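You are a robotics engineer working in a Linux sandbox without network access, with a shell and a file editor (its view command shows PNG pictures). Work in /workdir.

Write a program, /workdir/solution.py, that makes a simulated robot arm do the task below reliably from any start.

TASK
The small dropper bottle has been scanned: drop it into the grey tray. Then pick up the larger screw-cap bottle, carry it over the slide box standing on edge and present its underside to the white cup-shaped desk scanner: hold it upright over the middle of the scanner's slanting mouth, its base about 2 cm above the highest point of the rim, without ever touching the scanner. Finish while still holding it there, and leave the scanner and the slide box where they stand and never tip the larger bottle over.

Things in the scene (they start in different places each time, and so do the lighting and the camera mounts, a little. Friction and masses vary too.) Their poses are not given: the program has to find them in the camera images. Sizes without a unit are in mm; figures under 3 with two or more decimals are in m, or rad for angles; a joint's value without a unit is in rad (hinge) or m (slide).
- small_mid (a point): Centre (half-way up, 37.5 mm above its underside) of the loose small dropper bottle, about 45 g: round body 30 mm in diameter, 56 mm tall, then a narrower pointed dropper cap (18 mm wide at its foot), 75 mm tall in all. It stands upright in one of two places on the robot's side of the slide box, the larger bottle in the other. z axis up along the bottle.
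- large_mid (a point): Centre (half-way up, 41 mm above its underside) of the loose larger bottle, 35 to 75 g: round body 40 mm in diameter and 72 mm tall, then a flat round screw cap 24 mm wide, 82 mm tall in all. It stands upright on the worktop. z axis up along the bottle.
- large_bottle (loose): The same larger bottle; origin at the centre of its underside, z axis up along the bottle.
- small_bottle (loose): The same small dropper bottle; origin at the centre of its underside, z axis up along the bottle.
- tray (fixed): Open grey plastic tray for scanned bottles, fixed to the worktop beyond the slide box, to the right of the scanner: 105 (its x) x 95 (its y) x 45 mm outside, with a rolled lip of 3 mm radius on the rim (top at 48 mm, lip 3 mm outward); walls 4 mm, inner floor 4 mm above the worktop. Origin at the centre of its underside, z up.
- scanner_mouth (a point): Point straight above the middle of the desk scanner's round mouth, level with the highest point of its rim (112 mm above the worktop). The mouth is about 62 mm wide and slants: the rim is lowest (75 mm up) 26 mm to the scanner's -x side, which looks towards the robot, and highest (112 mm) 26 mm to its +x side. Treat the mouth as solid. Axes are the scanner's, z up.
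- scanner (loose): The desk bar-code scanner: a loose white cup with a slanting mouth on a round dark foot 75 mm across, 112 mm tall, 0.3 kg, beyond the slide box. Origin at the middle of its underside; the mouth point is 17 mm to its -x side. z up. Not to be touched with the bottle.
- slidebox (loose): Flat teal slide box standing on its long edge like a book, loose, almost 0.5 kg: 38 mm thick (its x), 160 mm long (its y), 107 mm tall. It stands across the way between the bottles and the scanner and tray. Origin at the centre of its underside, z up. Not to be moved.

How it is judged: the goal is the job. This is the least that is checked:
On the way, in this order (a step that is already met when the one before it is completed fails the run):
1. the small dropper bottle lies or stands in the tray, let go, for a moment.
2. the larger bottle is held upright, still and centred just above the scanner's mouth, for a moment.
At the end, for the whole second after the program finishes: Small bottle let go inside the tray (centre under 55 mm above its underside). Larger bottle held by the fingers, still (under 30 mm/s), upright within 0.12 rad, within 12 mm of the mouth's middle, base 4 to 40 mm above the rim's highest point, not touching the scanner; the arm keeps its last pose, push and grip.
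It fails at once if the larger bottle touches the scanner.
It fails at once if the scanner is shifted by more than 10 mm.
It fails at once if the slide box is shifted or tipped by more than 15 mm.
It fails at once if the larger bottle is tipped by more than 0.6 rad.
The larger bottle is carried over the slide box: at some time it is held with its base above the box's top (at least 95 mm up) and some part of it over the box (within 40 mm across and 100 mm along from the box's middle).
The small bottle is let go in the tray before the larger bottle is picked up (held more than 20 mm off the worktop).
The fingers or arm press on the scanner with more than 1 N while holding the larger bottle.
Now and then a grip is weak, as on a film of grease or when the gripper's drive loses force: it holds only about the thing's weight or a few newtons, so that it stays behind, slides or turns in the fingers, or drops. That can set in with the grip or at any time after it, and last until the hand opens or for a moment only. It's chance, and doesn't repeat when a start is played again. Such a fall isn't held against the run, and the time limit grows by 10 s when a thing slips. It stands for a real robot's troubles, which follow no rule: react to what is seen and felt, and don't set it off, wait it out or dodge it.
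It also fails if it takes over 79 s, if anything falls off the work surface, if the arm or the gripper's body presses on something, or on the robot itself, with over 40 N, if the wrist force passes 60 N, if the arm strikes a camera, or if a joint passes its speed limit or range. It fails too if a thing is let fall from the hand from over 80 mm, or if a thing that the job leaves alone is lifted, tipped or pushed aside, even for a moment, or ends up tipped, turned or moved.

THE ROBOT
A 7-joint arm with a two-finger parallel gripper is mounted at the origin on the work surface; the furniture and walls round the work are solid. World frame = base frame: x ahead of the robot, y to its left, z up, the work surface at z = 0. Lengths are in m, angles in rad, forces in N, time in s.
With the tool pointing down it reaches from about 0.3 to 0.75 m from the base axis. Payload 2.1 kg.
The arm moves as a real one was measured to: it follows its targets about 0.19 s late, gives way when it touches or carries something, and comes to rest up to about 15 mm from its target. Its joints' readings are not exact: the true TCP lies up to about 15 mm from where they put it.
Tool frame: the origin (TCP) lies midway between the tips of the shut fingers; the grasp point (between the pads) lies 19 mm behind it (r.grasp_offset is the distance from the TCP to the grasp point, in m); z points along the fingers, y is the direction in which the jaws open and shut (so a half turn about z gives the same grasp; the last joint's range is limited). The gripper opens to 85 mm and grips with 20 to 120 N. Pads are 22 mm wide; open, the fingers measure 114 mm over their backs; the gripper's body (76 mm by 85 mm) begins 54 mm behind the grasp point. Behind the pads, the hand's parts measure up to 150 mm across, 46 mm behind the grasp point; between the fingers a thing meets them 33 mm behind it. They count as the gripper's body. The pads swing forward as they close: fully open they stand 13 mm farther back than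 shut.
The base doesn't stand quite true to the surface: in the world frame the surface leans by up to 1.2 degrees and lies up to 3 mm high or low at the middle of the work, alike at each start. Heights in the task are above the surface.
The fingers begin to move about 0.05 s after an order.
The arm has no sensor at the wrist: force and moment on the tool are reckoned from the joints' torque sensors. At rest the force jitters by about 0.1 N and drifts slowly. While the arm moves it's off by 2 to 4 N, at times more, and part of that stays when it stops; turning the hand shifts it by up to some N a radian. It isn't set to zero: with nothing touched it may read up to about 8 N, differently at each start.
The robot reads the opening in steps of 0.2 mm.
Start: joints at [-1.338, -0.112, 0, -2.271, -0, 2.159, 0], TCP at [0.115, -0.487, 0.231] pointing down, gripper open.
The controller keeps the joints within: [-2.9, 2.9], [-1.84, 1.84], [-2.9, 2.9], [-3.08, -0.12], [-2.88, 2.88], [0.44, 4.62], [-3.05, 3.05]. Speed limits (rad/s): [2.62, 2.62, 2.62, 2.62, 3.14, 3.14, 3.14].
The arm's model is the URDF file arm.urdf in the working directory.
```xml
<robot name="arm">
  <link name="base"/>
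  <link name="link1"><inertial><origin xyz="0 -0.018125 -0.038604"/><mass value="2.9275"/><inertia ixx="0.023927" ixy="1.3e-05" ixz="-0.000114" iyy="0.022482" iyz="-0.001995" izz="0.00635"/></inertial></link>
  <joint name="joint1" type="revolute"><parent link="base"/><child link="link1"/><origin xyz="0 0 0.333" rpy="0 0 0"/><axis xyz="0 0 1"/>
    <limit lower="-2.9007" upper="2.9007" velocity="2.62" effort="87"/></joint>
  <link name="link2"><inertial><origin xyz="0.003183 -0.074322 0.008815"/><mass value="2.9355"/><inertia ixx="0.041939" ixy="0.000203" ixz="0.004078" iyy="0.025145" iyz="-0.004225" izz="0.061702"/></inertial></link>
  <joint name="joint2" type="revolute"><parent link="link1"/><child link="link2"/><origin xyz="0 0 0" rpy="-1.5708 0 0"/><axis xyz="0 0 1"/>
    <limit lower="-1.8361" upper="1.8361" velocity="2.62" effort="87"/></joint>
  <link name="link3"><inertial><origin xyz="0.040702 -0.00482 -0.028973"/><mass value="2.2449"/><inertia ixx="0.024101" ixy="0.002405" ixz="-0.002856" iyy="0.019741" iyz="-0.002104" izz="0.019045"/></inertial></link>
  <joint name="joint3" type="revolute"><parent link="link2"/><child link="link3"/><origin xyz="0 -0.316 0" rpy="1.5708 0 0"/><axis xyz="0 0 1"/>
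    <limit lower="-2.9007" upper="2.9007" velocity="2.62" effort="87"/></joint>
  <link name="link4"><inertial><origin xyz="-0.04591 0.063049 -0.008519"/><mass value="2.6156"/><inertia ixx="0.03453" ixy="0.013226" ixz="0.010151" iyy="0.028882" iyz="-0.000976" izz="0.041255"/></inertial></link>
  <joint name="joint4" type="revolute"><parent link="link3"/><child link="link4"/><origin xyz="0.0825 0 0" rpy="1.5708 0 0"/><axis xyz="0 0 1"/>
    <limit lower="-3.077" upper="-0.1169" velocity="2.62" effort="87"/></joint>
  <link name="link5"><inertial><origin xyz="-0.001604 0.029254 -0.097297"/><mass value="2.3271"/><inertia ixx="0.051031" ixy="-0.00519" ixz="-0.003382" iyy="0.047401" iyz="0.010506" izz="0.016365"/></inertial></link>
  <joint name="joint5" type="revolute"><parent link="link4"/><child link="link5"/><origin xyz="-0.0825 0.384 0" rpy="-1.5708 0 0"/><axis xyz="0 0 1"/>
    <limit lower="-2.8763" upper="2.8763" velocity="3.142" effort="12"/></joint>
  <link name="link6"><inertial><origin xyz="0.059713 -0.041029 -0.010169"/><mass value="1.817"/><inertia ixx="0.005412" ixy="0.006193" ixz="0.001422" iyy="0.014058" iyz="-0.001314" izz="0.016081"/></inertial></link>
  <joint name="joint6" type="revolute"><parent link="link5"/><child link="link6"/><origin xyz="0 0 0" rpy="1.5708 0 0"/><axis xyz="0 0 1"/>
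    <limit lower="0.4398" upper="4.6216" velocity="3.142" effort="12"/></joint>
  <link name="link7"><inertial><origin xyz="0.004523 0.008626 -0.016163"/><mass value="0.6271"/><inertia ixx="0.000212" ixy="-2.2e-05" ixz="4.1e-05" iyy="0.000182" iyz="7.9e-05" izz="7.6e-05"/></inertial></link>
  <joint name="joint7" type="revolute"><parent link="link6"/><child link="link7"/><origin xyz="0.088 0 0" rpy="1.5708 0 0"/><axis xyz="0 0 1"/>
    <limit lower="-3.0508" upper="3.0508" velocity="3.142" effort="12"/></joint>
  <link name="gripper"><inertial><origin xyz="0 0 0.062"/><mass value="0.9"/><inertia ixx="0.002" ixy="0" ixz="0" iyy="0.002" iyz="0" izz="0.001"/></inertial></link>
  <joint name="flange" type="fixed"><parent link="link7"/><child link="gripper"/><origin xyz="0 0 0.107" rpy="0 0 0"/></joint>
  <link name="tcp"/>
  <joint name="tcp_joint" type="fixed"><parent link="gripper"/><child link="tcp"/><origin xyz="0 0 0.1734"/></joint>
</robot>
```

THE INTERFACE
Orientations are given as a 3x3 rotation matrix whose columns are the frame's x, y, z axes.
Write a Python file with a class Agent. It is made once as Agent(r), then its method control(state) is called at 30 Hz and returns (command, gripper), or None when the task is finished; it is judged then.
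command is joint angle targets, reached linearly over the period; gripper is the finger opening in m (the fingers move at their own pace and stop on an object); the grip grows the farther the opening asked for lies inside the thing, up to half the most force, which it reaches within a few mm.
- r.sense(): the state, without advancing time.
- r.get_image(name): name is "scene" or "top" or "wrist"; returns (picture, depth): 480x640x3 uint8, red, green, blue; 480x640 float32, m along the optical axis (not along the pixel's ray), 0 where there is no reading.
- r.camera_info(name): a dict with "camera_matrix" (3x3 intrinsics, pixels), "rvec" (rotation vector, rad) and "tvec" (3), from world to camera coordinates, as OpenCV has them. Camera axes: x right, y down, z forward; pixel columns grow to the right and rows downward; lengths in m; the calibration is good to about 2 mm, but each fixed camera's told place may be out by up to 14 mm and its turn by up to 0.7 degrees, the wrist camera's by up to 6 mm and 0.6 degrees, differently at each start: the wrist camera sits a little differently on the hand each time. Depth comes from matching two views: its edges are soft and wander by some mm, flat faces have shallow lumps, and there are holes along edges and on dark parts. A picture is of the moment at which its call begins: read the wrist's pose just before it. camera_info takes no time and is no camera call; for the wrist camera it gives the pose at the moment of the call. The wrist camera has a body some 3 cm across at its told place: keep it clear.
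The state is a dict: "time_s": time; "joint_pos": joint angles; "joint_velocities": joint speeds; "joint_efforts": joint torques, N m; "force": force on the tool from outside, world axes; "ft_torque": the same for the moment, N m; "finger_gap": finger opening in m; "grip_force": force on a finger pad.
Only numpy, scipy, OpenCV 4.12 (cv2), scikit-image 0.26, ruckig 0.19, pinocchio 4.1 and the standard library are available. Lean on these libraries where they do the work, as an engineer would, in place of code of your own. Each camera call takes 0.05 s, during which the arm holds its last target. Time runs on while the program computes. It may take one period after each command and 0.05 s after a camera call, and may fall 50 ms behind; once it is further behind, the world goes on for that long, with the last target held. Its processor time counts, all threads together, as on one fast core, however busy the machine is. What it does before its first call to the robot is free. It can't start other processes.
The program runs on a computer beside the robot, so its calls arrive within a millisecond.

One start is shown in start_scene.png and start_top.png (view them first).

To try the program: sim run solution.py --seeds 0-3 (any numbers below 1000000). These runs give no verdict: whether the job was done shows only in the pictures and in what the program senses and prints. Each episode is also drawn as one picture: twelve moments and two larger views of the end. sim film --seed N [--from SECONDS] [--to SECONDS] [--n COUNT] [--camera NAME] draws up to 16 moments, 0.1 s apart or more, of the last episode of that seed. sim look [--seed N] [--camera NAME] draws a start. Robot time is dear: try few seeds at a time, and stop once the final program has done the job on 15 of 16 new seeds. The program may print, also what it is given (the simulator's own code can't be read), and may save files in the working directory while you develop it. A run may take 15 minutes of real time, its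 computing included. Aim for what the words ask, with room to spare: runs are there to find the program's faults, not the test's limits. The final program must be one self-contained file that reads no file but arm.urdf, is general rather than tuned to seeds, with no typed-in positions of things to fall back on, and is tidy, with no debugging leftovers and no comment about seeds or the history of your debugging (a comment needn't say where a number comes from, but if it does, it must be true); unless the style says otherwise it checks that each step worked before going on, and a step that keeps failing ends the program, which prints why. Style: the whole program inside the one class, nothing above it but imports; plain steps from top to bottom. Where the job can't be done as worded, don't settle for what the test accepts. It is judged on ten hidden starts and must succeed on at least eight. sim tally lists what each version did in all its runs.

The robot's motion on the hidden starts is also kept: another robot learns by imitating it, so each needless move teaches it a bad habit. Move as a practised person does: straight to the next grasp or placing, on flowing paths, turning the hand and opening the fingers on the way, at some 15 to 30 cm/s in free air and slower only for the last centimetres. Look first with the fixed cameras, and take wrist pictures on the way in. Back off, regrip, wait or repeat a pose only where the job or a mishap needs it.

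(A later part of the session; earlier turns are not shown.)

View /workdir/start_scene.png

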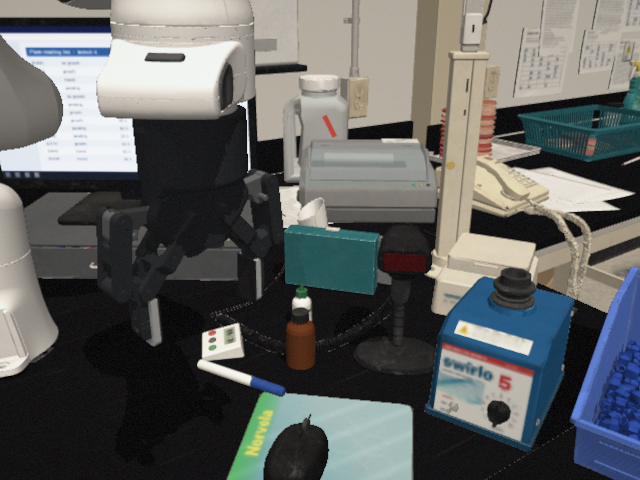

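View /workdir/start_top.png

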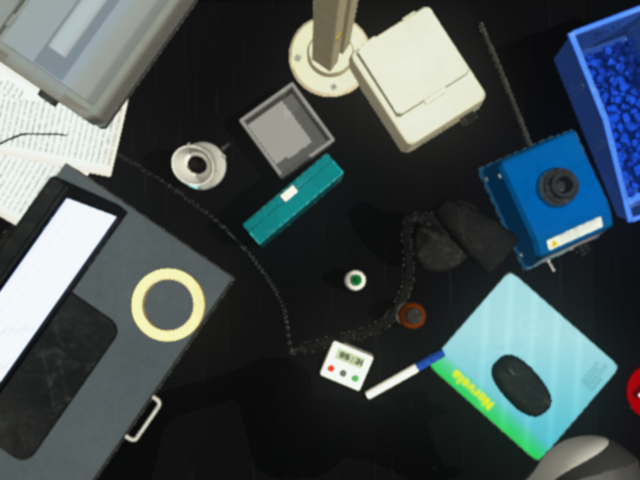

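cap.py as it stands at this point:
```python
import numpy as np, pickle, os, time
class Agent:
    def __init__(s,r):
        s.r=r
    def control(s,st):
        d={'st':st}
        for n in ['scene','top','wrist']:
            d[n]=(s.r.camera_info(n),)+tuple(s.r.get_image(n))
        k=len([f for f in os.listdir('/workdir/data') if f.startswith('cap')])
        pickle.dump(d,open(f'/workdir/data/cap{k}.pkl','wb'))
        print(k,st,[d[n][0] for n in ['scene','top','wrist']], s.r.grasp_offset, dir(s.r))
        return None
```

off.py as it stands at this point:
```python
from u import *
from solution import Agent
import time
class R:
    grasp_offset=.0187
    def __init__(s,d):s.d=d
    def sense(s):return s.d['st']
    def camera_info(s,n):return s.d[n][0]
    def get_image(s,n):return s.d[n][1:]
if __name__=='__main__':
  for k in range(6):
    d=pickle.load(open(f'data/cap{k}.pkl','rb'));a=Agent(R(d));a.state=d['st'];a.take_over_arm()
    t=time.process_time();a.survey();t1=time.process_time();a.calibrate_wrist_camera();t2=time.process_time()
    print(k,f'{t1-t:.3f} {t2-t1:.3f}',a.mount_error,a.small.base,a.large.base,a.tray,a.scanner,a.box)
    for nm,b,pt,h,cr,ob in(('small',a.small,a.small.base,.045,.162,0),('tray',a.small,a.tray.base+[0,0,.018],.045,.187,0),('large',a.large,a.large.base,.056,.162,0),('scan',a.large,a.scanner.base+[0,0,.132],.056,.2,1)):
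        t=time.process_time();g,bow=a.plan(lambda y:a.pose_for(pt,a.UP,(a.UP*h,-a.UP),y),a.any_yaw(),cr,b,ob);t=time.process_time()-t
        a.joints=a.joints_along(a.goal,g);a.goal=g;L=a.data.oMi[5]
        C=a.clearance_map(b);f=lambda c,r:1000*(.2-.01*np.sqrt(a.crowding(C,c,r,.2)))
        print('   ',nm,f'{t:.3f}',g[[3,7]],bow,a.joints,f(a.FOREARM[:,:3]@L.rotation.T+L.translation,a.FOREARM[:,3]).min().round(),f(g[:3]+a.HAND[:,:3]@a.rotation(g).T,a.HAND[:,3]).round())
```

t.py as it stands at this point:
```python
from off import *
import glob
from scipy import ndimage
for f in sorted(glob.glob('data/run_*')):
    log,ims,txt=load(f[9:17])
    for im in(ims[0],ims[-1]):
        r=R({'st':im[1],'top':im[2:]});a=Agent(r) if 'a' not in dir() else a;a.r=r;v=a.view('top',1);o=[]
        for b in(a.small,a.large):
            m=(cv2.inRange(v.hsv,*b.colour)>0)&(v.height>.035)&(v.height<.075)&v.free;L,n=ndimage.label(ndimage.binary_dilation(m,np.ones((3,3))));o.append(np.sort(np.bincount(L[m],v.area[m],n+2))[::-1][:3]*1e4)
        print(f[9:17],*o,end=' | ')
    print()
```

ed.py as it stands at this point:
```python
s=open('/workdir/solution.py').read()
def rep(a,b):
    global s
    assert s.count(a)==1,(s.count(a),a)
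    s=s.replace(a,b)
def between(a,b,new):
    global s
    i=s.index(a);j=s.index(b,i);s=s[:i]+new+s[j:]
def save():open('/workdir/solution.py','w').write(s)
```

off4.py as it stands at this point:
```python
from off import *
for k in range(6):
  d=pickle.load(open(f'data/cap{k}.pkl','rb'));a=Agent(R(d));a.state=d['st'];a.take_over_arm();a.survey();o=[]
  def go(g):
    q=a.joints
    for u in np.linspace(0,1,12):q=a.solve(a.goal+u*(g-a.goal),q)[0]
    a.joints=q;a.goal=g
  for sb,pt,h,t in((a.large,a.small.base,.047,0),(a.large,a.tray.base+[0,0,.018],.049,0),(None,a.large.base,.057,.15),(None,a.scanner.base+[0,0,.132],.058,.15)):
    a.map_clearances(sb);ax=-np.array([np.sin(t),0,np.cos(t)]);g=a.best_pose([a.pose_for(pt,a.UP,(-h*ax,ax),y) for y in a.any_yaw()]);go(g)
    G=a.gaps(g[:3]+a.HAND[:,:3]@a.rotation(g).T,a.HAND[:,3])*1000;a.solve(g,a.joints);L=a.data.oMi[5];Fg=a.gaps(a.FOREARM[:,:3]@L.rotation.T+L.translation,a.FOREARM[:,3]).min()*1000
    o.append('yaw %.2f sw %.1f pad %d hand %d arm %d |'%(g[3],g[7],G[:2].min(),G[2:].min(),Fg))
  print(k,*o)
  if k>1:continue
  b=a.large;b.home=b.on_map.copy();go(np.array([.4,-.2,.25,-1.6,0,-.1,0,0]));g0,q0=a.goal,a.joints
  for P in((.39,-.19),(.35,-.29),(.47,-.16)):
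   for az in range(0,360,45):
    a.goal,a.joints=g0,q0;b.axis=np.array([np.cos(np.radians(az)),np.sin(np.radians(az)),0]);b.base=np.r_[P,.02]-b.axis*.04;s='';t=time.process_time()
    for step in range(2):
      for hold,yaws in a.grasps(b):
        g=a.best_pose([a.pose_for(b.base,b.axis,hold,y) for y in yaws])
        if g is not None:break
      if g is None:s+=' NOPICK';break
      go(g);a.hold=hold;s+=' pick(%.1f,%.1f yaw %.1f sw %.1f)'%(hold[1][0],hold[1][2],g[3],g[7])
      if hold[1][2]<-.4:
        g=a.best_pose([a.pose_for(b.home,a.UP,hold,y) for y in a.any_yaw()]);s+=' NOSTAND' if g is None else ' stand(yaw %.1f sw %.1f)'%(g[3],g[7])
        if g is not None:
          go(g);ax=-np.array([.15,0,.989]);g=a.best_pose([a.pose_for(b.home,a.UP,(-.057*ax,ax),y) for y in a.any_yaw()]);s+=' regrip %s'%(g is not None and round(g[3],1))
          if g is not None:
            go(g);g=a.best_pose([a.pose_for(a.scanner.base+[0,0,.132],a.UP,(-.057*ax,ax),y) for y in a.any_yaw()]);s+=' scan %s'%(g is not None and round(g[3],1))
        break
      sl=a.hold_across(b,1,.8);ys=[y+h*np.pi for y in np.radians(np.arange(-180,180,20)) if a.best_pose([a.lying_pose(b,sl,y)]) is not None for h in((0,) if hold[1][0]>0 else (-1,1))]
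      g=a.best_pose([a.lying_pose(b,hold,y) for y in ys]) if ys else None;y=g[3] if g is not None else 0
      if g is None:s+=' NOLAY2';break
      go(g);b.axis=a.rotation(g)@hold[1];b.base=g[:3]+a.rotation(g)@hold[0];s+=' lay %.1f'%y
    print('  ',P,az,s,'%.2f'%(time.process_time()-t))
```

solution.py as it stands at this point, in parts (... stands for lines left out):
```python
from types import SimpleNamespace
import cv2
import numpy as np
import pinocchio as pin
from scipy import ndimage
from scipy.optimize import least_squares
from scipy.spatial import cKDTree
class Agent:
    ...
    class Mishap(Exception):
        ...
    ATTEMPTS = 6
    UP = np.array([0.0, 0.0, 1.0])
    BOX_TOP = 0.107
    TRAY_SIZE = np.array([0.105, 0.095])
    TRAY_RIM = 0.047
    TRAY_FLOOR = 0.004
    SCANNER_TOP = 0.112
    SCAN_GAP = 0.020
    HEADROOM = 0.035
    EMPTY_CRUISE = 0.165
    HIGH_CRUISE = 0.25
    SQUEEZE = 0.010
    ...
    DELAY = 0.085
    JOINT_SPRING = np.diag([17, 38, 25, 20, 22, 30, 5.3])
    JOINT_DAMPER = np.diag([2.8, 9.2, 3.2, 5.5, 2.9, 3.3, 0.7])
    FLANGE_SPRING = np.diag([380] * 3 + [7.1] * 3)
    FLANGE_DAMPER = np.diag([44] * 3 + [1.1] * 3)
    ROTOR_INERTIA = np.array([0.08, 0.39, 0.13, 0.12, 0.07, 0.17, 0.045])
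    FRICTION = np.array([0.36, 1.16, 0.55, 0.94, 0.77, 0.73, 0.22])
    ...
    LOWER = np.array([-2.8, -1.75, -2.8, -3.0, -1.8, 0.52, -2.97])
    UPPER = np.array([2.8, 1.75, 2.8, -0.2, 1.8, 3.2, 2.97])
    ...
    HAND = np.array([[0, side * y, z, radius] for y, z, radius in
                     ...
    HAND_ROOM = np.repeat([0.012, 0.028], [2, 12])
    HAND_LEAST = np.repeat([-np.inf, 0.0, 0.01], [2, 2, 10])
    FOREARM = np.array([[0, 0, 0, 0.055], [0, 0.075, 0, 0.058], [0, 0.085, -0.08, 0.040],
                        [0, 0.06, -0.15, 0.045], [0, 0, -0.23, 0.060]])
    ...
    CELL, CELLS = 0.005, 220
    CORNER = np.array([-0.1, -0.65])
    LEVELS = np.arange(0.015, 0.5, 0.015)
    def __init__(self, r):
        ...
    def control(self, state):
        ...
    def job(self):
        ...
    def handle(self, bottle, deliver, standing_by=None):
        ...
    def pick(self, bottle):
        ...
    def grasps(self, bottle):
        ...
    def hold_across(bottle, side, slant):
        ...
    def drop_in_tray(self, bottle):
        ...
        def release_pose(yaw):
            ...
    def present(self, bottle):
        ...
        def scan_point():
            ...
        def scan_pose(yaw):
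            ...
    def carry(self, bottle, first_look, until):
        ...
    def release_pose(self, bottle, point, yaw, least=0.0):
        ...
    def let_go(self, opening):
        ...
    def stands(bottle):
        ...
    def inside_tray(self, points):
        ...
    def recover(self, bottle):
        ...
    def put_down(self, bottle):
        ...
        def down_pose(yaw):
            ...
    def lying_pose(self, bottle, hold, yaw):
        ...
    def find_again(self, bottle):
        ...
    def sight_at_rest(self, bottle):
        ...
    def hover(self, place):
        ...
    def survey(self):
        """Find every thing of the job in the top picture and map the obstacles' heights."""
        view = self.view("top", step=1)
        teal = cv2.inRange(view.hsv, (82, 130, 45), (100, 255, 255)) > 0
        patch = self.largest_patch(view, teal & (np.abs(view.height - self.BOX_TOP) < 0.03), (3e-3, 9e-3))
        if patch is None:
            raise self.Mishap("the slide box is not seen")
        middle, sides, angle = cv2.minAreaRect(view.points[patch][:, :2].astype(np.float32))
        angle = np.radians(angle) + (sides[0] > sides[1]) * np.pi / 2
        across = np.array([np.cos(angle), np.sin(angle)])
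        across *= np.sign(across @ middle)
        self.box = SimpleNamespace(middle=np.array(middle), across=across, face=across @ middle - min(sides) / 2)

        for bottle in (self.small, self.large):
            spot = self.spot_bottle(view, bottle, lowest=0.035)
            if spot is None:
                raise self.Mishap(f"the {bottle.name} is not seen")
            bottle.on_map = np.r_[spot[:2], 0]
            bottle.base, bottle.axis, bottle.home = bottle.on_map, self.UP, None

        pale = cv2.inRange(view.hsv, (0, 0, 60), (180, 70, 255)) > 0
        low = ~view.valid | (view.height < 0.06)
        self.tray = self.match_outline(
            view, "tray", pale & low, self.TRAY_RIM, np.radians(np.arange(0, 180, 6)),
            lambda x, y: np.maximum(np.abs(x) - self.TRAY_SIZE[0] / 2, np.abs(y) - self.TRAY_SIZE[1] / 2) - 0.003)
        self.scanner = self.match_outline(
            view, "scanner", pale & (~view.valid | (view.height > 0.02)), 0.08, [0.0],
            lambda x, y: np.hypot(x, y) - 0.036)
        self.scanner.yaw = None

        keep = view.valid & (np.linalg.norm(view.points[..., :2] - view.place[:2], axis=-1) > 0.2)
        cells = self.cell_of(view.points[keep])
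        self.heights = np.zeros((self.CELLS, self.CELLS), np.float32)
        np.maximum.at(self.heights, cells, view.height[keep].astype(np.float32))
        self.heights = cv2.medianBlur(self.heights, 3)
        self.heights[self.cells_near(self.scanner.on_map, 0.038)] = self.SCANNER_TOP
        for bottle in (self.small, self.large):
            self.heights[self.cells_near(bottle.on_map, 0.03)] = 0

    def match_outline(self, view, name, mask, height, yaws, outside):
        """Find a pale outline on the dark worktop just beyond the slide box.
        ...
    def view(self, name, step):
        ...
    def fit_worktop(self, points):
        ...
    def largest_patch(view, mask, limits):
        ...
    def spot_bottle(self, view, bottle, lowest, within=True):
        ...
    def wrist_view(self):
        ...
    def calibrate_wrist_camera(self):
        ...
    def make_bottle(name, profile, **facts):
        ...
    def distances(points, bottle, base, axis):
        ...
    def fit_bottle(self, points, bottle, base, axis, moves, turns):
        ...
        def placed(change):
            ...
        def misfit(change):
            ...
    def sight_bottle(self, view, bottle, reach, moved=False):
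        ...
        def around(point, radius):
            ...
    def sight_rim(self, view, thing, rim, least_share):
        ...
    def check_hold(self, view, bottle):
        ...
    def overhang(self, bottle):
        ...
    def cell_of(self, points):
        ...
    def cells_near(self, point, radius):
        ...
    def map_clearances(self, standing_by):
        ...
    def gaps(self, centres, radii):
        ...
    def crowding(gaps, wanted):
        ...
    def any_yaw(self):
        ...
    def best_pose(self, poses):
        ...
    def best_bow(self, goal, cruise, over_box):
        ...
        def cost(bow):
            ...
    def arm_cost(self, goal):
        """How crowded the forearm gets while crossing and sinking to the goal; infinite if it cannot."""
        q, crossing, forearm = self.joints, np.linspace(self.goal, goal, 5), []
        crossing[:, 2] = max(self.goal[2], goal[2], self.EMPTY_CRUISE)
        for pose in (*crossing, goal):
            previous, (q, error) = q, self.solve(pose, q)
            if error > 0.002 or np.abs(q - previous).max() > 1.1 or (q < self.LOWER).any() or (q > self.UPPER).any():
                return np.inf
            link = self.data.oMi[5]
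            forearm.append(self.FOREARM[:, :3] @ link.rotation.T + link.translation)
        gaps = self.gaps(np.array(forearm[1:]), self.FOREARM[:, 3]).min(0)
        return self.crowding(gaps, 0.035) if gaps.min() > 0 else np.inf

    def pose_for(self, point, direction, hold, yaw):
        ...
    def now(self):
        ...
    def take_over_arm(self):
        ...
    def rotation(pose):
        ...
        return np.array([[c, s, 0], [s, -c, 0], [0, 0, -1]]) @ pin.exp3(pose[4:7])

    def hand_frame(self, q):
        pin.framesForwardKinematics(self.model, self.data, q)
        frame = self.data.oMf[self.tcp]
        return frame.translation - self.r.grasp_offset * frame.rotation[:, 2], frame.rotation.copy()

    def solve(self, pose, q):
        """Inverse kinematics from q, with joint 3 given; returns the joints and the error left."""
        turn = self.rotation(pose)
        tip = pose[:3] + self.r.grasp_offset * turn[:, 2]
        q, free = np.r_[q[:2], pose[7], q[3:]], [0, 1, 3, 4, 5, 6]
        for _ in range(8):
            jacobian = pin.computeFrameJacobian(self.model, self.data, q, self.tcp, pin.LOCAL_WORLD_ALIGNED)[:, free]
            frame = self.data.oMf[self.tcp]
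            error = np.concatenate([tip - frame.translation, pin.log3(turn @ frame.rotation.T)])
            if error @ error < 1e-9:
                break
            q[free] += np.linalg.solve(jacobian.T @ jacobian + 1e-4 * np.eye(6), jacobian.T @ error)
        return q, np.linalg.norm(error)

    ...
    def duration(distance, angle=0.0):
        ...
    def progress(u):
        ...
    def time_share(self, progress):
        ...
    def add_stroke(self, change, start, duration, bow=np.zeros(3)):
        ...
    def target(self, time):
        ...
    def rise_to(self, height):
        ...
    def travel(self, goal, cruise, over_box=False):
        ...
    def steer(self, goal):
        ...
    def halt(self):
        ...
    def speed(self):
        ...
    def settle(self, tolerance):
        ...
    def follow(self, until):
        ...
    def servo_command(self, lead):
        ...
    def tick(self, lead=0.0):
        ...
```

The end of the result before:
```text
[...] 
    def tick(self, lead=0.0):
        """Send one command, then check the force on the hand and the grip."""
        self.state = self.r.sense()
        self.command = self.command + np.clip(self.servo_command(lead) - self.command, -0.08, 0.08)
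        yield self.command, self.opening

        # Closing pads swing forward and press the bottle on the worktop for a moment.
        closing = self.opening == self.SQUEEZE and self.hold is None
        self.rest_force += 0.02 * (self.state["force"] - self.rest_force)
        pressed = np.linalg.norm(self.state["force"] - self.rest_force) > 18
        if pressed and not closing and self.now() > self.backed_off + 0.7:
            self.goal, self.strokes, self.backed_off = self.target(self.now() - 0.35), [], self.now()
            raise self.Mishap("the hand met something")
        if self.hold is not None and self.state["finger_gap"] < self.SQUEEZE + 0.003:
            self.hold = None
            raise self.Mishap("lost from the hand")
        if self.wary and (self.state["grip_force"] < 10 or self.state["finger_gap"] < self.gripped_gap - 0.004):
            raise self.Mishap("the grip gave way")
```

```bash
cd /workdir; sim run solution.py --seeds 100-107
```

```text
seed 100: ran (14.78 s, 0.05 s of it while the program computed)
  peaks (forces smoothed over 0.04 s; joint_speed as a share of its limit): {'wrist_N': 7.11, 'joint_speed': 0.43}
  printed:
    Done: the bottle's base is 20 mm above the rim, 1 mm off the middle and tilted by 0.00 rad.
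seed 101: ran (13.6 s)
  peaks (forces smoothed over 0.04 s; joint_speed as a share of its limit): {'wrist_N': 8.35, 'joint_speed': 0.31}
  printed:
    Done: the bottle's base is 20 mm above the rim, 1 mm off the middle and tilted by 0.00 rad.
seed 102: ran (17.85 s, 0.05 s of it while the program computed)
  peaks (forces smoothed over 0.04 s; joint_speed as a share of its limit): {'wrist_N': 7.9, 'joint_speed': 0.41}
  printed:
    10.2 s, larger bottle: the grip gave way
    Done: the bottle's base is 20 mm above the rim, 2 mm off the middle and tilted by 0.00 rad.
seed 103: ran (14.8 s)
  peaks (forces smoothed over 0.04 s; joint_speed as a share of its limit): {'wrist_N': 7.69, 'joint_speed': 0.43}
  printed:
    Done: the bottle's base is 20 mm above the rim, 2 mm off the middle and tilted by 0.00 rad.
seed 104: ran (15.07 s)
  peaks (forces smoothed over 0.04 s; joint_speed as a share of its limit): {'wrist_N': 7.13, 'joint_speed': 0.41}
  printed:
    Done: the bottle's base is 19 mm above the rim, 0 mm off the middle and tilted by 0.00 rad.
seed 105: ran (2.77 s, 0.28 s of it while the program computed)
  peaks (forces smoothed over 0.04 s; joint_speed as a share of its limit): {'wrist_N': 0.08, 'joint_speed': 0.0}
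  printed:
    0.0 s, dropper bottle: the arm cannot get there without touching something
    0.3 s, dropper bottle: the arm cannot get there without touching something
    0.6 s, dropper bottle: the arm cannot get there without touching something
    0.9 s, dropper bottle: the arm cannot get there without touching something
    1.1 s, dropper bottle: the arm cannot get there without touching something
    1.4 s, dropper bottle: the arm cannot get there without touching something
    Stopped: the dropper bottle was not delivered in 6 attempts
seed 106: ran (13.55 s, 0.05 s of it while the program computed)
  peaks (forces smoothed over 0.04 s; joint_speed as a share of its limit): {'wrist_N': 7.91, 'joint_speed': 0.32}
  printed:
    Done: the bottle's base is 19 mm above the rim, 1 mm off the middle and tilted by 0.00 rad.
seed 107: ran (13.6 s)
  peaks (forces smoothed over 0.04 s; joint_speed as a share of its limit): {'wrist_N': 7.37, 'joint_speed': 0.36}
  printed:
    Done: the bottle's base is 20 mm above the rim, 2 mm off the middle and tilted by 0.00 rad.
seed 100 drawn, picture: /workdir/pics/film_38_100.png
seed 101 drawn, picture: /workdir/pics/film_38_101.png
seed 102 drawn, picture: /workdir/pics/film_38_102.png
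seed 103 drawn, picture: /workdir/pics/film_38_103.png
seed 104 drawn, picture: /workdir/pics/film_38_104.png
seed 105 drawn, picture: /workdir/pics/film_38_105.png
seed 106 drawn, picture: /workdir/pics/film_38_106.png
seed 107 drawn, picture: /workdir/pics/film_38_107.png
8 run
```

```bash
cd /workdir; sim run cap.py --seeds 105 | head -1; cat > t.py <<'E'
from off import *
d=pickle.load(open('data/cap6.pkl','rb'));a=Agent(R(d));a.state=d['st'];a.take_over_arm();a.survey();a.map_clearances(a.large);b=a.small
print(b.base,a.large.base,a.tray,a.scanner)
for y in a.any_yaw():
    p=a.pose_for(b.base,a.UP,(a.UP*.047,-a.UP),y);h=p[:3]+a.HAND[:,:3]@a.rotation(p).T
    print(round(y,2),(1000*np.min([a.gaps(h+z*a.UP,a.HAND[:,3]) for z in(0,.04,.08)],0)).round(),a.arm_cost(p))
z=cv2.applyColorMap(np.clip(a.heights[::-1,::-1]/.4*255,0,255).astype('u1'),cv2.COLORMAP_TURBO)
cv2.imwrite('pics/a.png',np.hstack([cv2.resize(z,(880,880),interpolation=0),cv2.resize(d['top'][1][...,::-1],(1173,880))]))
E
python t.py
```

View /workdir/pics/a.png

```text
seed 105: ran (1.45 s)
[ 0.3996 -0.1722  0.    ] [ 0.3699 -0.2698  0.    ] namespace(on_map=array([ 0.6252, -0.0599,  0.    ]), base=array([ 0.6252, -0.0599,  0.    ]), yaw=np.float64(0.6283185307179586)) namespace(on_map=array([0.5932, 0.0321, 0.    ]), base=array([0.5932, 0.0321, 0.    ]), yaw=None)
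-3.69 [ 18.  44.  26.  66.  24.  72.  44.  76.  65.  88.  44. 132.  95. 127.] inf
-3.43 [ 21.  44.  28.  64.  23.  71.  42.  82.  65.  88.  55. 142.  95. 127.] inf
-3.17 [ 25.  37.  28.  60.  25.  82.  46.  89.  65.  88.  69. 145.  95. 127.] inf
-2.91 [ 23.  32.  34.  56.  30.  80.  50.  96.  65.  88.  84. 143.  95. 127.] inf
-2.65 [ 19.  30.  44.  52.  42.  76.  57.  94.  65.  88.  82. 134.  95. 127.] inf
-2.39 [ 18.  25.  46.  49.  55.  72.  65.  93.  65.  88.  78. 126.  95. 127.] inf
-2.12 [ 18.  20.  45.  46.  64.  69.  72.  91.  65.  88.  76. 115.  95. 127.] inf
-1.86 [ 20.  19.  46.  45.  71.  68.  77.  85.  65.  88.  77. 104.  95. 127.] inf
-1.6 [ 23.  18.  48.  44.  72.  67.  86.  76.  65.  88.  86.  91.  95. 127.] inf
-1.34 [ 28.  18.  51.  44.  75.  54.  85.  68.  65.  88.  93.  78.  95. 127.] inf
-1.08 [ 35.  20.  57.  45.  74.  44.  79.  55.  65.  88. 105.  68.  95. 127.] inf
-0.81 [ 38.  18.  60.  34.  70.  30.  77.  50.  65.  88. 118.  60.  95. 127.] inf
-0.55 [ 44.  18.  66.  26.  72.  24.  76.  44.  65.  88. 126.  55.  95. 127.] inf
-0.29 [ 44.  21.  64.  28.  71.  23.  82.  42.  65.  88. 122.  52.  95. 127.] inf
-0.03 [ 37.  25.  60.  28.  82.  25.  89.  46.  65.  88. 112.  52.  95. 127.] inf
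0.23 [ 32.  23.  56.  34.  80.  30.  96.  50.  65.  88. 102.  59.  95. 127.] inf
0.49 [ 30.  19.  52.  44.  76.  42.  94.  57.  65.  88.  92.  72.  95. 127.] inf
0.76 [ 25.  18.  49.  46.  72.  55.  93.  65.  65.  88.  83.  80.  95. 127.] inf
1.02 [ 20.  18.  46.  45.  69.  64.  91.  72.  65.  88.  77.  93.  95. 127.] inf
```

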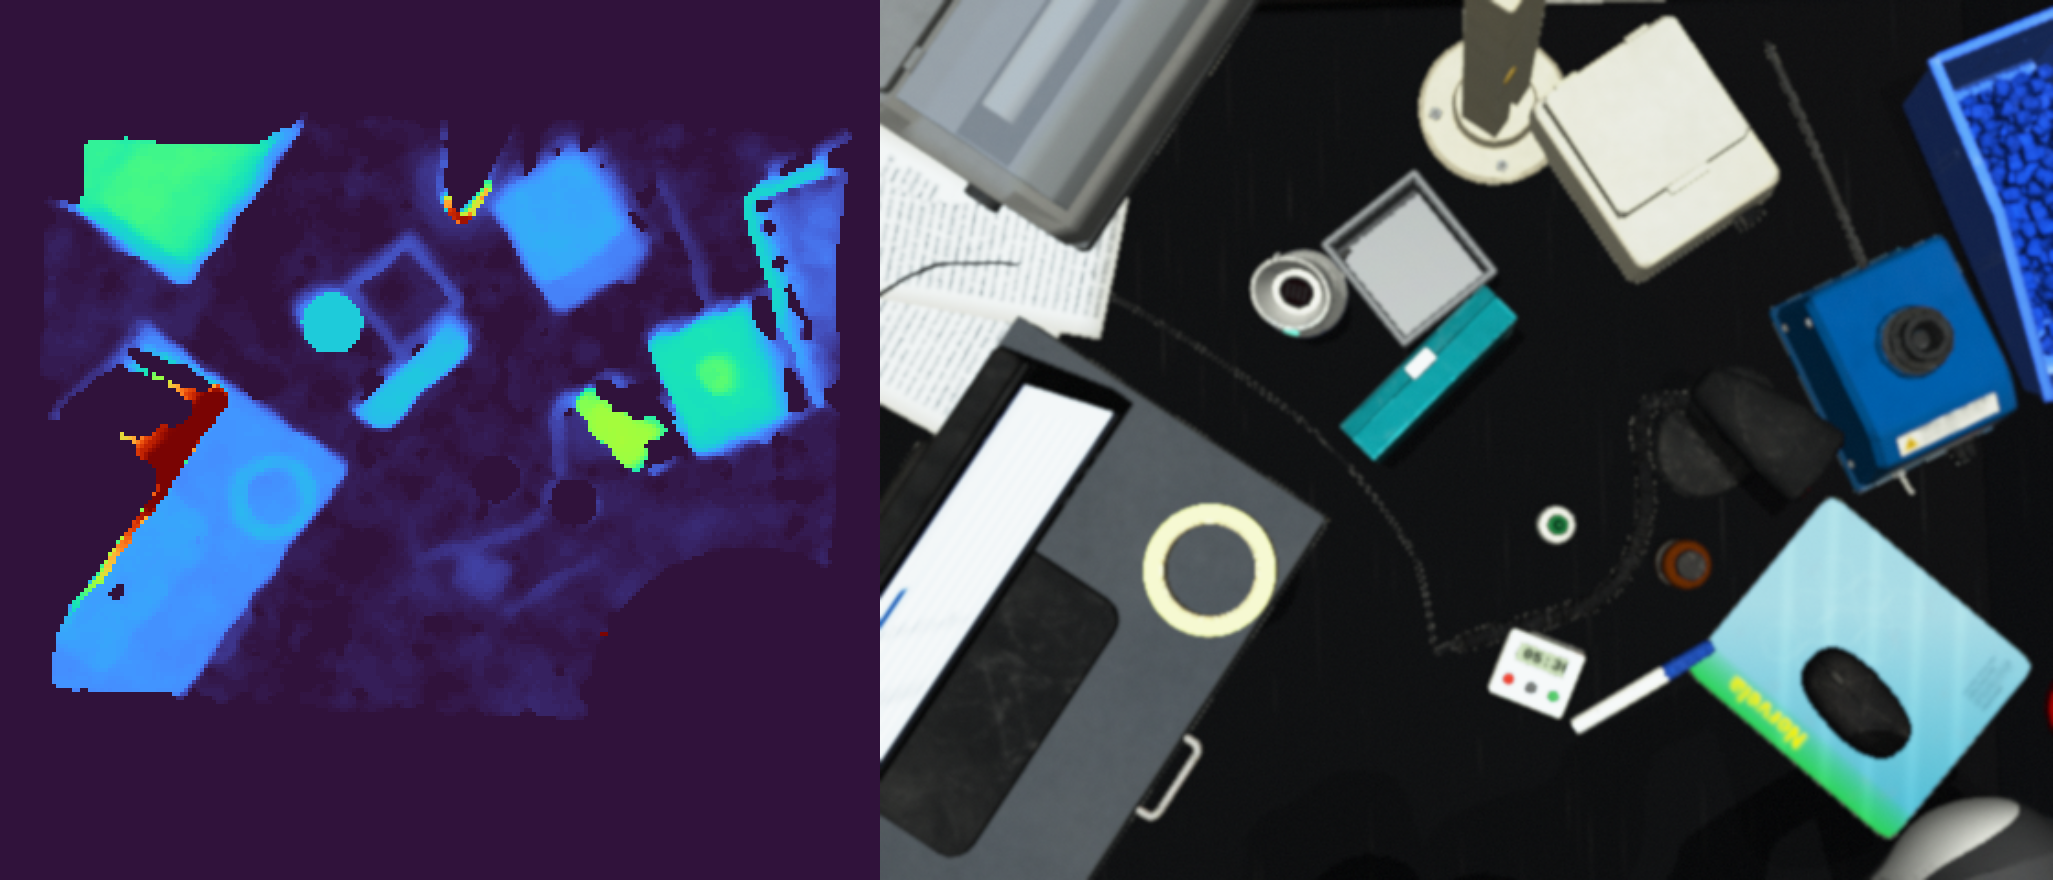

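```bash
cd /workdir; cat > e12.py <<'E'
from ed import rep,between,save
rep("""        keep = view.valid & (np.linalg.norm(view.points[..., :2] - view.place[:2], axis=-1) > 0.2)
        cells = self.cell_of(view.points[keep])
        self.heights = np.zeros((self.CELLS, self.CELLS), np.float32)
        np.maximum.at(self.heights, cells, view.height[keep].astype(np.float32))
        self.heights = cv2.medianBlur(self.heights, 3)
""","""        self.heights = np.zeros((self.CELLS, self.CELLS), np.float32)
        np.maximum.at(self.heights, self.cell_of(view.points[view.valid]), view.height[view.valid].astype(np.float32))
        self.heights = cv2.medianBlur(self.heights, 3)
        for part in (view.place, *self.forearm_at(self.joints)):
            self.heights[self.cells_near(part, 0.16) & (self.heights > 0.05)] = 0
""")
rep("""            link = self.data.oMi[5]
            forearm.append(self.FOREARM[:, :3] @ link.rotation.T + link.translation)
""","""            forearm.append(self.forearm_at(q))
""")
rep("""    def solve(self, pose, q):""","""    def forearm_at(self, q):
        pin.forwardKinematics(self.model, self.data, q)
        link = self.data.oMi[5]
        return self.FOREARM[:, :3] @ link.rotation.T + link.translation

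    def solve(self, pose, q):""")
rep("        for part in (view.place,","        # The arm is in the picture too, but is no obstacle.\n        for part in (view.place,")
save()
E
python e12.py; sed -i 's/range(6)/range(7)/; s/if k>1:continue/print("   tall near arm",(a.heights[:85,:105]>.1).sum());continue/' off4.py; python off4.py
```

```text
0 yaw -1.34 sw 0.0 pad 17 hand 35 arm 147 | yaw -1.86 sw 0.0 pad 21 hand 29 arm 85 | yaw -1.86 sw 0.0 pad 28 hand 53 arm 184 | yaw -1.86 sw 1.2 pad 71 hand 80 arm 48 |
   tall near arm 0
1 yaw -1.34 sw 0.0 pad 34 hand 51 arm 173 | yaw -1.86 sw 0.0 pad 25 hand 25 arm 93 | yaw -1.34 sw 0.0 pad 28 hand 19 arm 131 | yaw -1.34 sw 0.8 pad 71 hand 92 arm 33 |
   tall near arm 0
2 yaw -1.34 sw 0.0 pad 17 hand 33 arm 147 | yaw -1.86 sw 0.0 pad 24 hand 31 arm 85 | yaw -1.86 sw 0.0 pad 33 hand 54 arm 166 | yaw -1.86 sw 1.2 pad 71 hand 76 arm 41 |
   tall near arm 0
3 yaw -1.34 sw 0.0 pad 18 hand 43 arm 172 | yaw -1.86 sw 0.0 pad 20 hand 27 arm 86 | yaw -1.86 sw 0.0 pad 35 hand 59 arm 188 | yaw -1.86 sw 0.0 pad 71 hand 96 arm 32 |
   tall near arm 0
4 yaw -1.34 sw 0.0 pad 21 hand 44 arm 177 | yaw -1.60 sw 0.0 pad 17 hand 26 arm 87 | yaw -1.34 sw 0.0 pad 28 hand 22 arm 133 | yaw -1.34 sw 0.8 pad 71 hand 65 arm 32 |
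   tall near arm 0
5 yaw -1.34 sw 0.0 pad 17 hand 43 arm 160 | yaw -1.86 sw 0.0 pad 20 hand 25 arm 97 | yaw -1.86 sw 0.0 pad 37 hand 56 arm 174 | yaw -1.86 sw 1.2 pad 71 hand 74 arm 29 |
   tall near arm 0
6 yaw -1.34 sw 0.0 pad 18 hand 44 arm 181 | yaw -1.86 sw 0.0 pad 24 hand 23 arm 84 | yaw -2.91 sw 0.0 pad 28 hand 20 arm 153 | yaw -2.65 sw 0.8 pad 71 hand 84 arm 38 |
   tall near arm 0
```

```bash
cd /workdir; cat > t.py <<'E'
from off import *
d=pickle.load(open('data/cap6.pkl','rb'));a=Agent(R(d));a.state=d['st'];a.take_over_arm();a.survey();a.map_clearances(None)
g=np.array([.62,-.08,.165,-1.86,0,0,0,0])
for u in np.linspace(0,1,12):a.joints=a.solve(a.goal+u*(g-a.goal),a.joints)[0]
a.goal=g;ax=-np.array([np.sin(.15),0,np.cos(.15)])
for x in(.33,.35,.37,.385):
  o=[]
  for y in(-.26,-.28,-.3):
    p=a.best_pose([a.pose_for(np.array([x,y,0]),a.UP,(-.057*ax,ax),w) for w in a.any_yaw()])
    o.append(None if p is None else '%.1f/%dmm'%(p[3],a.gaps(p[:3]+a.HAND[:,:3]@a.rotation(p).T,a.HAND[:,3])[2:].min()*1000))
  print(x,o)
E
python t.py; sim run solution.py --seeds 105,200-207
```

```text
0.33 ['-1.9/42mm', '-1.9/29mm', '-2.1/21mm']
0.35 ['-1.9/28mm', '-1.3/25mm', '-2.6/19mm']
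0.37 ['-1.3/22mm', '-2.9/14mm', None]
0.385 ['-2.9/15mm', None, None]
seed 105: ran (14.77 s, 0.05 s of it while the program computed)
  peaks (forces smoothed over 0.04 s; joint_speed as a share of its limit): {'wrist_N': 7.93, 'joint_speed': 0.42}
  printed:
    Done: the bottle's base is 21 mm above the rim, 1 mm off the middle and tilted by 0.00 rad.
seed 200: ran (14.68 s)
  peaks (forces smoothed over 0.04 s; joint_speed as a share of its limit): {'wrist_N': 7.85, 'joint_speed': 0.48}
  printed:
    Done: the bottle's base is 20 mm above the rim, 2 mm off the middle and tilted by 0.00 rad.
seed 201: ran (14.83 s)
  peaks (forces smoothed over 0.04 s; joint_speed as a share of its limit): {'wrist_N': 7.37, 'joint_speed': 0.42}
  printed:
    Done: the bottle's base is 20 mm above the rim, 1 mm off the middle and tilted by 0.00 rad.
seed 202: ran (14.72 s)
  peaks (forces smoothed over 0.04 s; joint_speed as a share of its limit): {'wrist_N': 6.48, 'joint_speed': 0.41}
  printed:
    Done: the bottle's base is 19 mm above the rim, 3 mm off the middle and tilted by 0.00 rad.
seed 203: ran (15.25 s)
  peaks (forces smoothed over 0.04 s; joint_speed as a share of its limit): {'wrist_N': 7.8, 'joint_speed': 0.42}
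  printed:
    Done: the bottle's base is 20 mm above the rim, 1 mm off the middle and tilted by 0.00 rad.
seed 204: ran (20.68 s)
  peaks (forces smoothed over 0.04 s; joint_speed as a share of its limit): {'wrist_N': 8.27, 'joint_speed': 0.51}
  printed:
    11.4 s, larger bottle: the grip gave way
    Done: the bottle's base is 20 mm above the rim, 2 mm off the middle and tilted by 0.00 rad.
seed 205: ran (14.1 s, 0.05 s of it while the program computed)
  peaks (forces smoothed over 0.04 s; joint_speed as a share of its limit): {'wrist_N': 7.18, 'joint_speed': 0.51}
  printed:
    Done: the bottle's base is 20 mm above the rim, 1 mm off the middle and tilted by 0.00 rad.
seed 206: ran (13.92 s)
  peaks (forces smoothed over 0.04 s; joint_speed as a share of its limit): {'wrist_N': 7.44, 'joint_speed': 0.51}
  printed:
    Done: the bottle's base is 20 mm above the rim, 0 mm off the middle and tilted by 0.00 rad.
seed 207: ran (13.95 s)
  peaks (forces smoothed over 0.04 s; joint_speed as a share of its limit): {'wrist_N': 7.19, 'joint_speed': 0.51}
  printed:
    Done: the bottle's base is 20 mm above the rim, 1 mm off the middle and tilted by 0.01 rad.
seed 105 drawn, picture: /workdir/pics/film_48_105.png
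seed 200 drawn, picture: /workdir/pics/film_48_200.png
seed 201 drawn, picture: /workdir/pics/film_48_201.png
seed 202 drawn, picture: /workdir/pics/film_48_202.png
seed 203 drawn, picture: /workdir/pics/film_48_203.png
seed 204 drawn, picture: /workdir/pics/film_48_204.png
seed 205 drawn, picture: /workdir/pics/film_48_205.png
seed 206 drawn, picture: /workdir/pics/film_48_206.png
seed 207 drawn, picture: /workdir/pics/film_48_207.png
9 run
```

```bash
cd /workdir; sim run solution.py --seeds 208-215; cat > t.py <<'E'
from off import *
for k in range(7):
  d=pickle.load(open(f'data/cap{k}.pkl','rb'));a=Agent(R(d));a.state=d['st'];a.take_over_arm();a.survey();a.map_clearances(None)
  B=min(a.small.base,a.large.base,key=lambda p:p[1]);print(k,B,a.gaps(B+.16*a.UP,0))
print([a.gaps(np.array([x,y,.16]),0) for x,y in((.37,-.28),(.37,-.3),(.385,-.28))])
import glob
fs=[sorted(glob.glob(f'pics/film_*_{s}.png'))[-1] for s in range(200,216)]
o=[]
for f in fs:
    im=cv2.imread(f);sc=cv2.resize(((im[450+15:450+135,900+95:900+215]/255)**.6*255).astype('u1'),(240,240),interpolation=2);o.append(np.hstack([sc,cv2.resize(im[715:955,730:970],(240,240))]))
cv2.imwrite('pics/s.png',np.vstack([np.hstack(o[i:i+4]) for i in range(0,16,4)]))
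E
python t.py
```

View /workdir/pics/s.png

View /workdir/pics/film_48_204.png

```text
seed 208: ran (13.48 s)
  peaks (forces smoothed over 0.04 s; joint_speed as a share of its limit): {'wrist_N': 7.72, 'joint_speed': 0.4}
  printed:
    Done: the bottle's base is 19 mm above the rim, 1 mm off the middle and tilted by 0.01 rad.
seed 209: ran (14.53 s, 0.05 s of it while the program computed)
  peaks (forces smoothed over 0.04 s; joint_speed as a share of its limit): {'wrist_N': 7.47, 'joint_speed': 0.42}
  printed:
    Done: the bottle's base is 20 mm above the rim, 1 mm off the middle and tilted by 0.01 rad.
seed 210: ran (13.97 s, 0.05 s of it while the program computed)
  peaks (forces smoothed over 0.04 s; joint_speed as a share of its limit): {'wrist_N': 7.87, 'joint_speed': 0.51}
  printed:
    Done: the bottle's base is 20 mm above the rim, 1 mm off the middle and tilted by 0.00 rad.
seed 211: ran (14.01 s, 0.06 s of it while the program computed)
  peaks (forces smoothed over 0.04 s; joint_speed as a share of its limit): {'wrist_N': 8.06, 'joint_speed': 0.51}
  printed:
    Done: the bottle's base is 20 mm above the rim, 2 mm off the middle and tilted by 0.00 rad.
seed 212: ran (18.77 s)
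  peaks (forces smoothed over 0.04 s; joint_speed as a share of its limit): {'wrist_N': 7.97, 'joint_speed': 0.42}
  printed:
    4.2 s, dropper bottle: the grip gave way
    Done: the bottle's base is 19 mm above the rim, 2 mm off the middle and tilted by 0.00 rad.
seed 213: ran (14.42 s)
  peaks (forces smoothed over 0.04 s; joint_speed as a share of its limit): {'wrist_N': 7.45, 'joint_speed': 0.41}
  printed:
    Done: the bottle's base is 19 mm above the rim, 1 mm off the middle and tilted by 0.00 rad.
seed 214: ran (13.77 s)
  peaks (forces smoothed over 0.04 s; joint_speed as a share of its limit): {'wrist_N': 8.97, 'joint_speed': 0.49}
  printed:
    Done: the bottle's base is 20 mm above the rim, 2 mm off the middle and tilted by 0.00 rad.
seed 215: ran (14.07 s, 0.06 s of it while the program computed)
  peaks (forces smoothed over 0.04 s; joint_speed as a share of its limit): {'wrist_N': 7.87, 'joint_speed': 0.49}
  printed:
    Done: the bottle's base is 20 mm above the rim, 2 mm off the middle and tilted by 0.00 rad.
seed 208 drawn, picture: /workdir/pics/film_56_208.png
seed 209 drawn, picture: /workdir/pics/film_56_209.png
seed 210 drawn, picture: /workdir/pics/film_56_210.png
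seed 211 drawn, picture: /workdir/pics/film_56_211.png
seed 212 drawn, picture: /workdir/pics/film_56_212.png
seed 213 drawn, picture: /workdir/pics/film_56_213.png
seed 214 drawn, picture: /workdir/pics/film_56_214.png
seed 215 drawn, picture: /workdir/pics/film_56_215.png
8 run
0 [ 0.3731 -0.2753  0.    ] 0.08098449
1 [ 0.3565 -0.2987  0.    ] 0.08098449
2 [ 0.3644 -0.2842  0.    ] 0.08098449
3 [ 0.3201 -0.262   0.    ] 0.10898448
4 [ 0.3526 -0.2876  0.    ] 0.076999985
5 [ 0.3256 -0.2711  0.    ] 0.09799998
6 [ 0.3699 -0.2698  0.    ] 0.076999985
[np.float32(0.069999985), np.float32(0.056968994), np.float32(0.05998449)]
```

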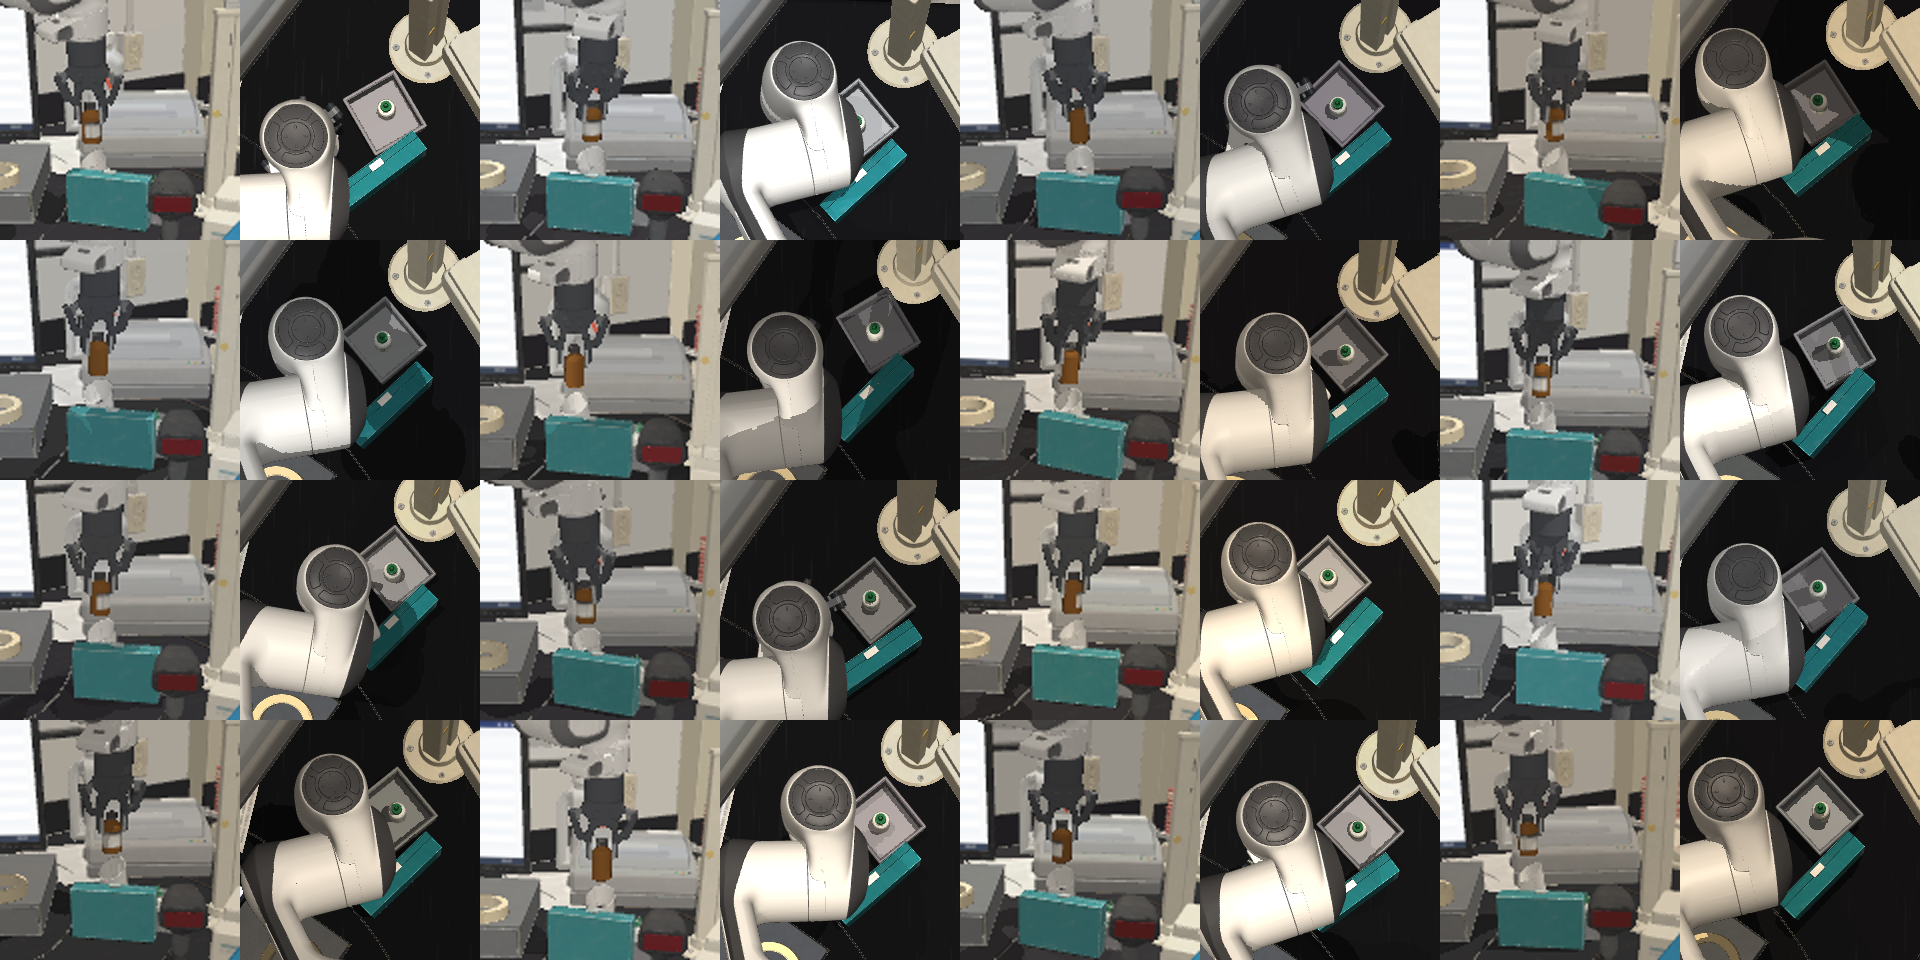

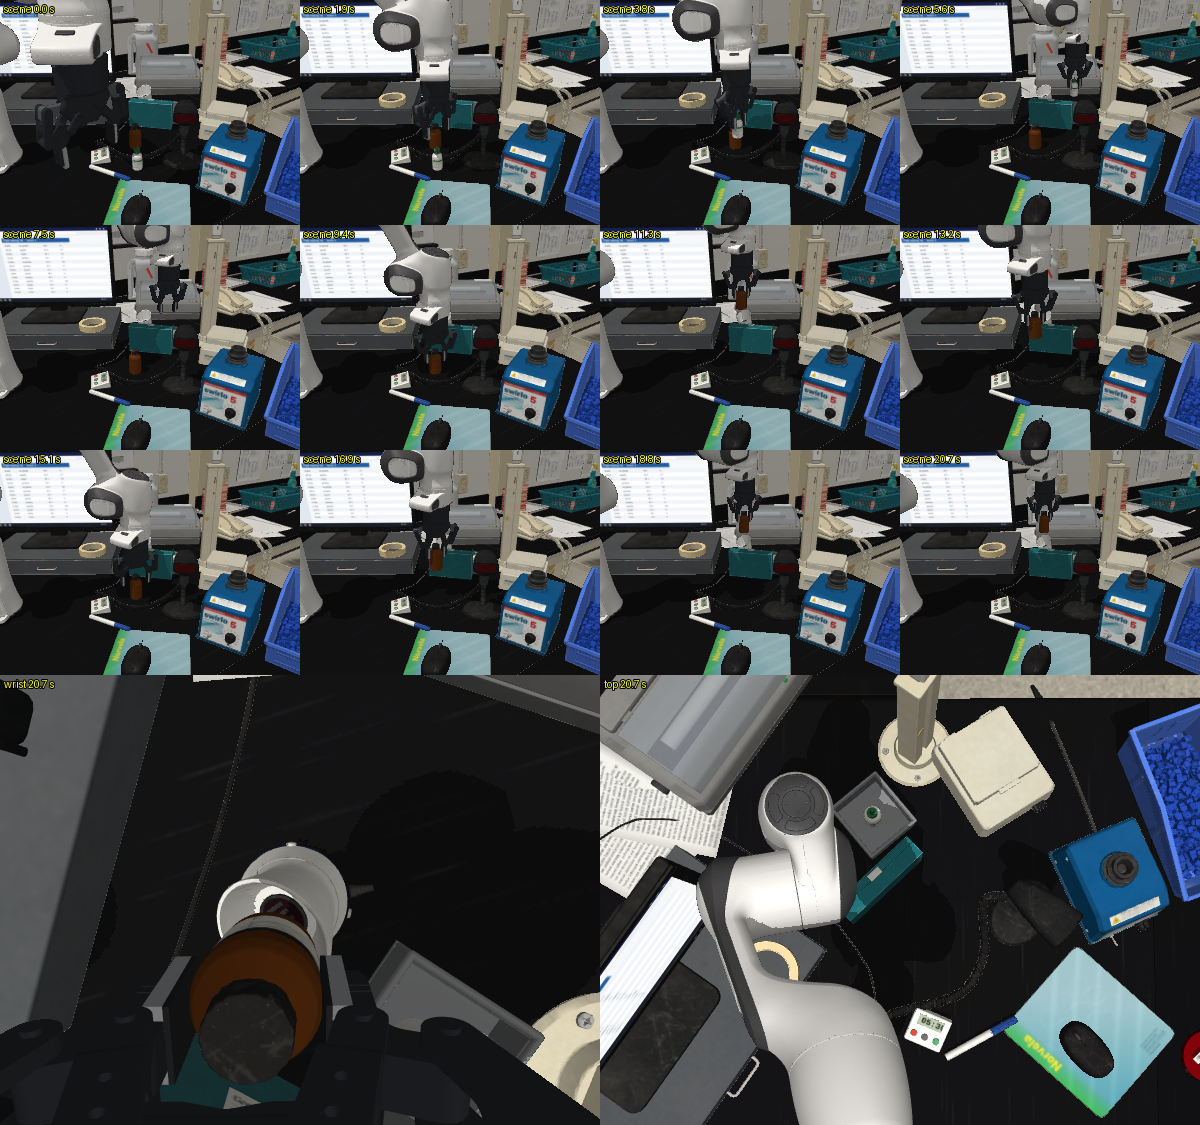

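```bash
cd /workdir; sim tally; grep -n "open(\|pickle\|seed" solution.py; mkdir -p /tmp/dev && mv data *.txt $(ls *.py | grep -v '^solution.py$') /tmp/dev/; rm -rf __pycache__; ls
```

```text
version 1, cap.py: 7 runs, on seeds 0-5,105; peak wrist force 0 N, highest fall 0 mm, largest shift of a thing to be left alone 0 mm
version 2, ex.py: 1 runs, on seeds 0; peak wrist force 2 N, highest fall 0 mm, largest shift of a thing to be left alone 0 mm
version 3, dev.py: 1 runs, on seeds 0; peak wrist force 11 N, highest fall 3 mm, largest shift of a thing to be left alone 0 mm
version 4, dev.py: 1 runs, on seeds 0; peak wrist force 8 N, highest fall 4 mm, largest shift of a thing to be left alone 0 mm
version 5, dev.py: 6 runs, on seeds 1-6; peak wrist force 8 N, highest fall 9 mm, largest shift of a thing to be left alone 0 mm
version 6, dev.py: 4 runs, on seeds 0-3; peak wrist force 37 N, highest fall 104 mm, largest shift of a thing to be left alone 8 mm
version 7, dev.py: 3 runs, on seeds 2-4; peak wrist force 8 N, highest fall 104 mm, largest shift of a thing to be left alone 0 mm
version 8, dev.py: 2 runs, on seeds 2-3; peak wrist force 8 N, highest fall 104 mm, largest shift of a thing to be left alone 0 mm
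version 9, dev.py: 2 runs, on seeds 2-3; peak wrist force 8 N, highest fall 104 mm, largest shift of a thing to be left alone 0 mm
version 10, dev.py: 4 runs, on seeds 0-1,3,5; peak wrist force 51 N, highest fall 116 mm, largest shift of a thing to be left alone 0 mm
version 11, solution.py: 8 runs, on seeds 100-107; peak wrist force 8 N, highest fall 9 mm, largest shift of a thing to be left alone 0 mm
version 12, solution.py as it stands: 17 runs, on seeds 105,200-215; peak wrist force 9 N, highest fall 9 mm, largest shift of a thing to be left alone 0 mm
arm.urdf
pics
solution.py
start_scene.png
start_top.png
```

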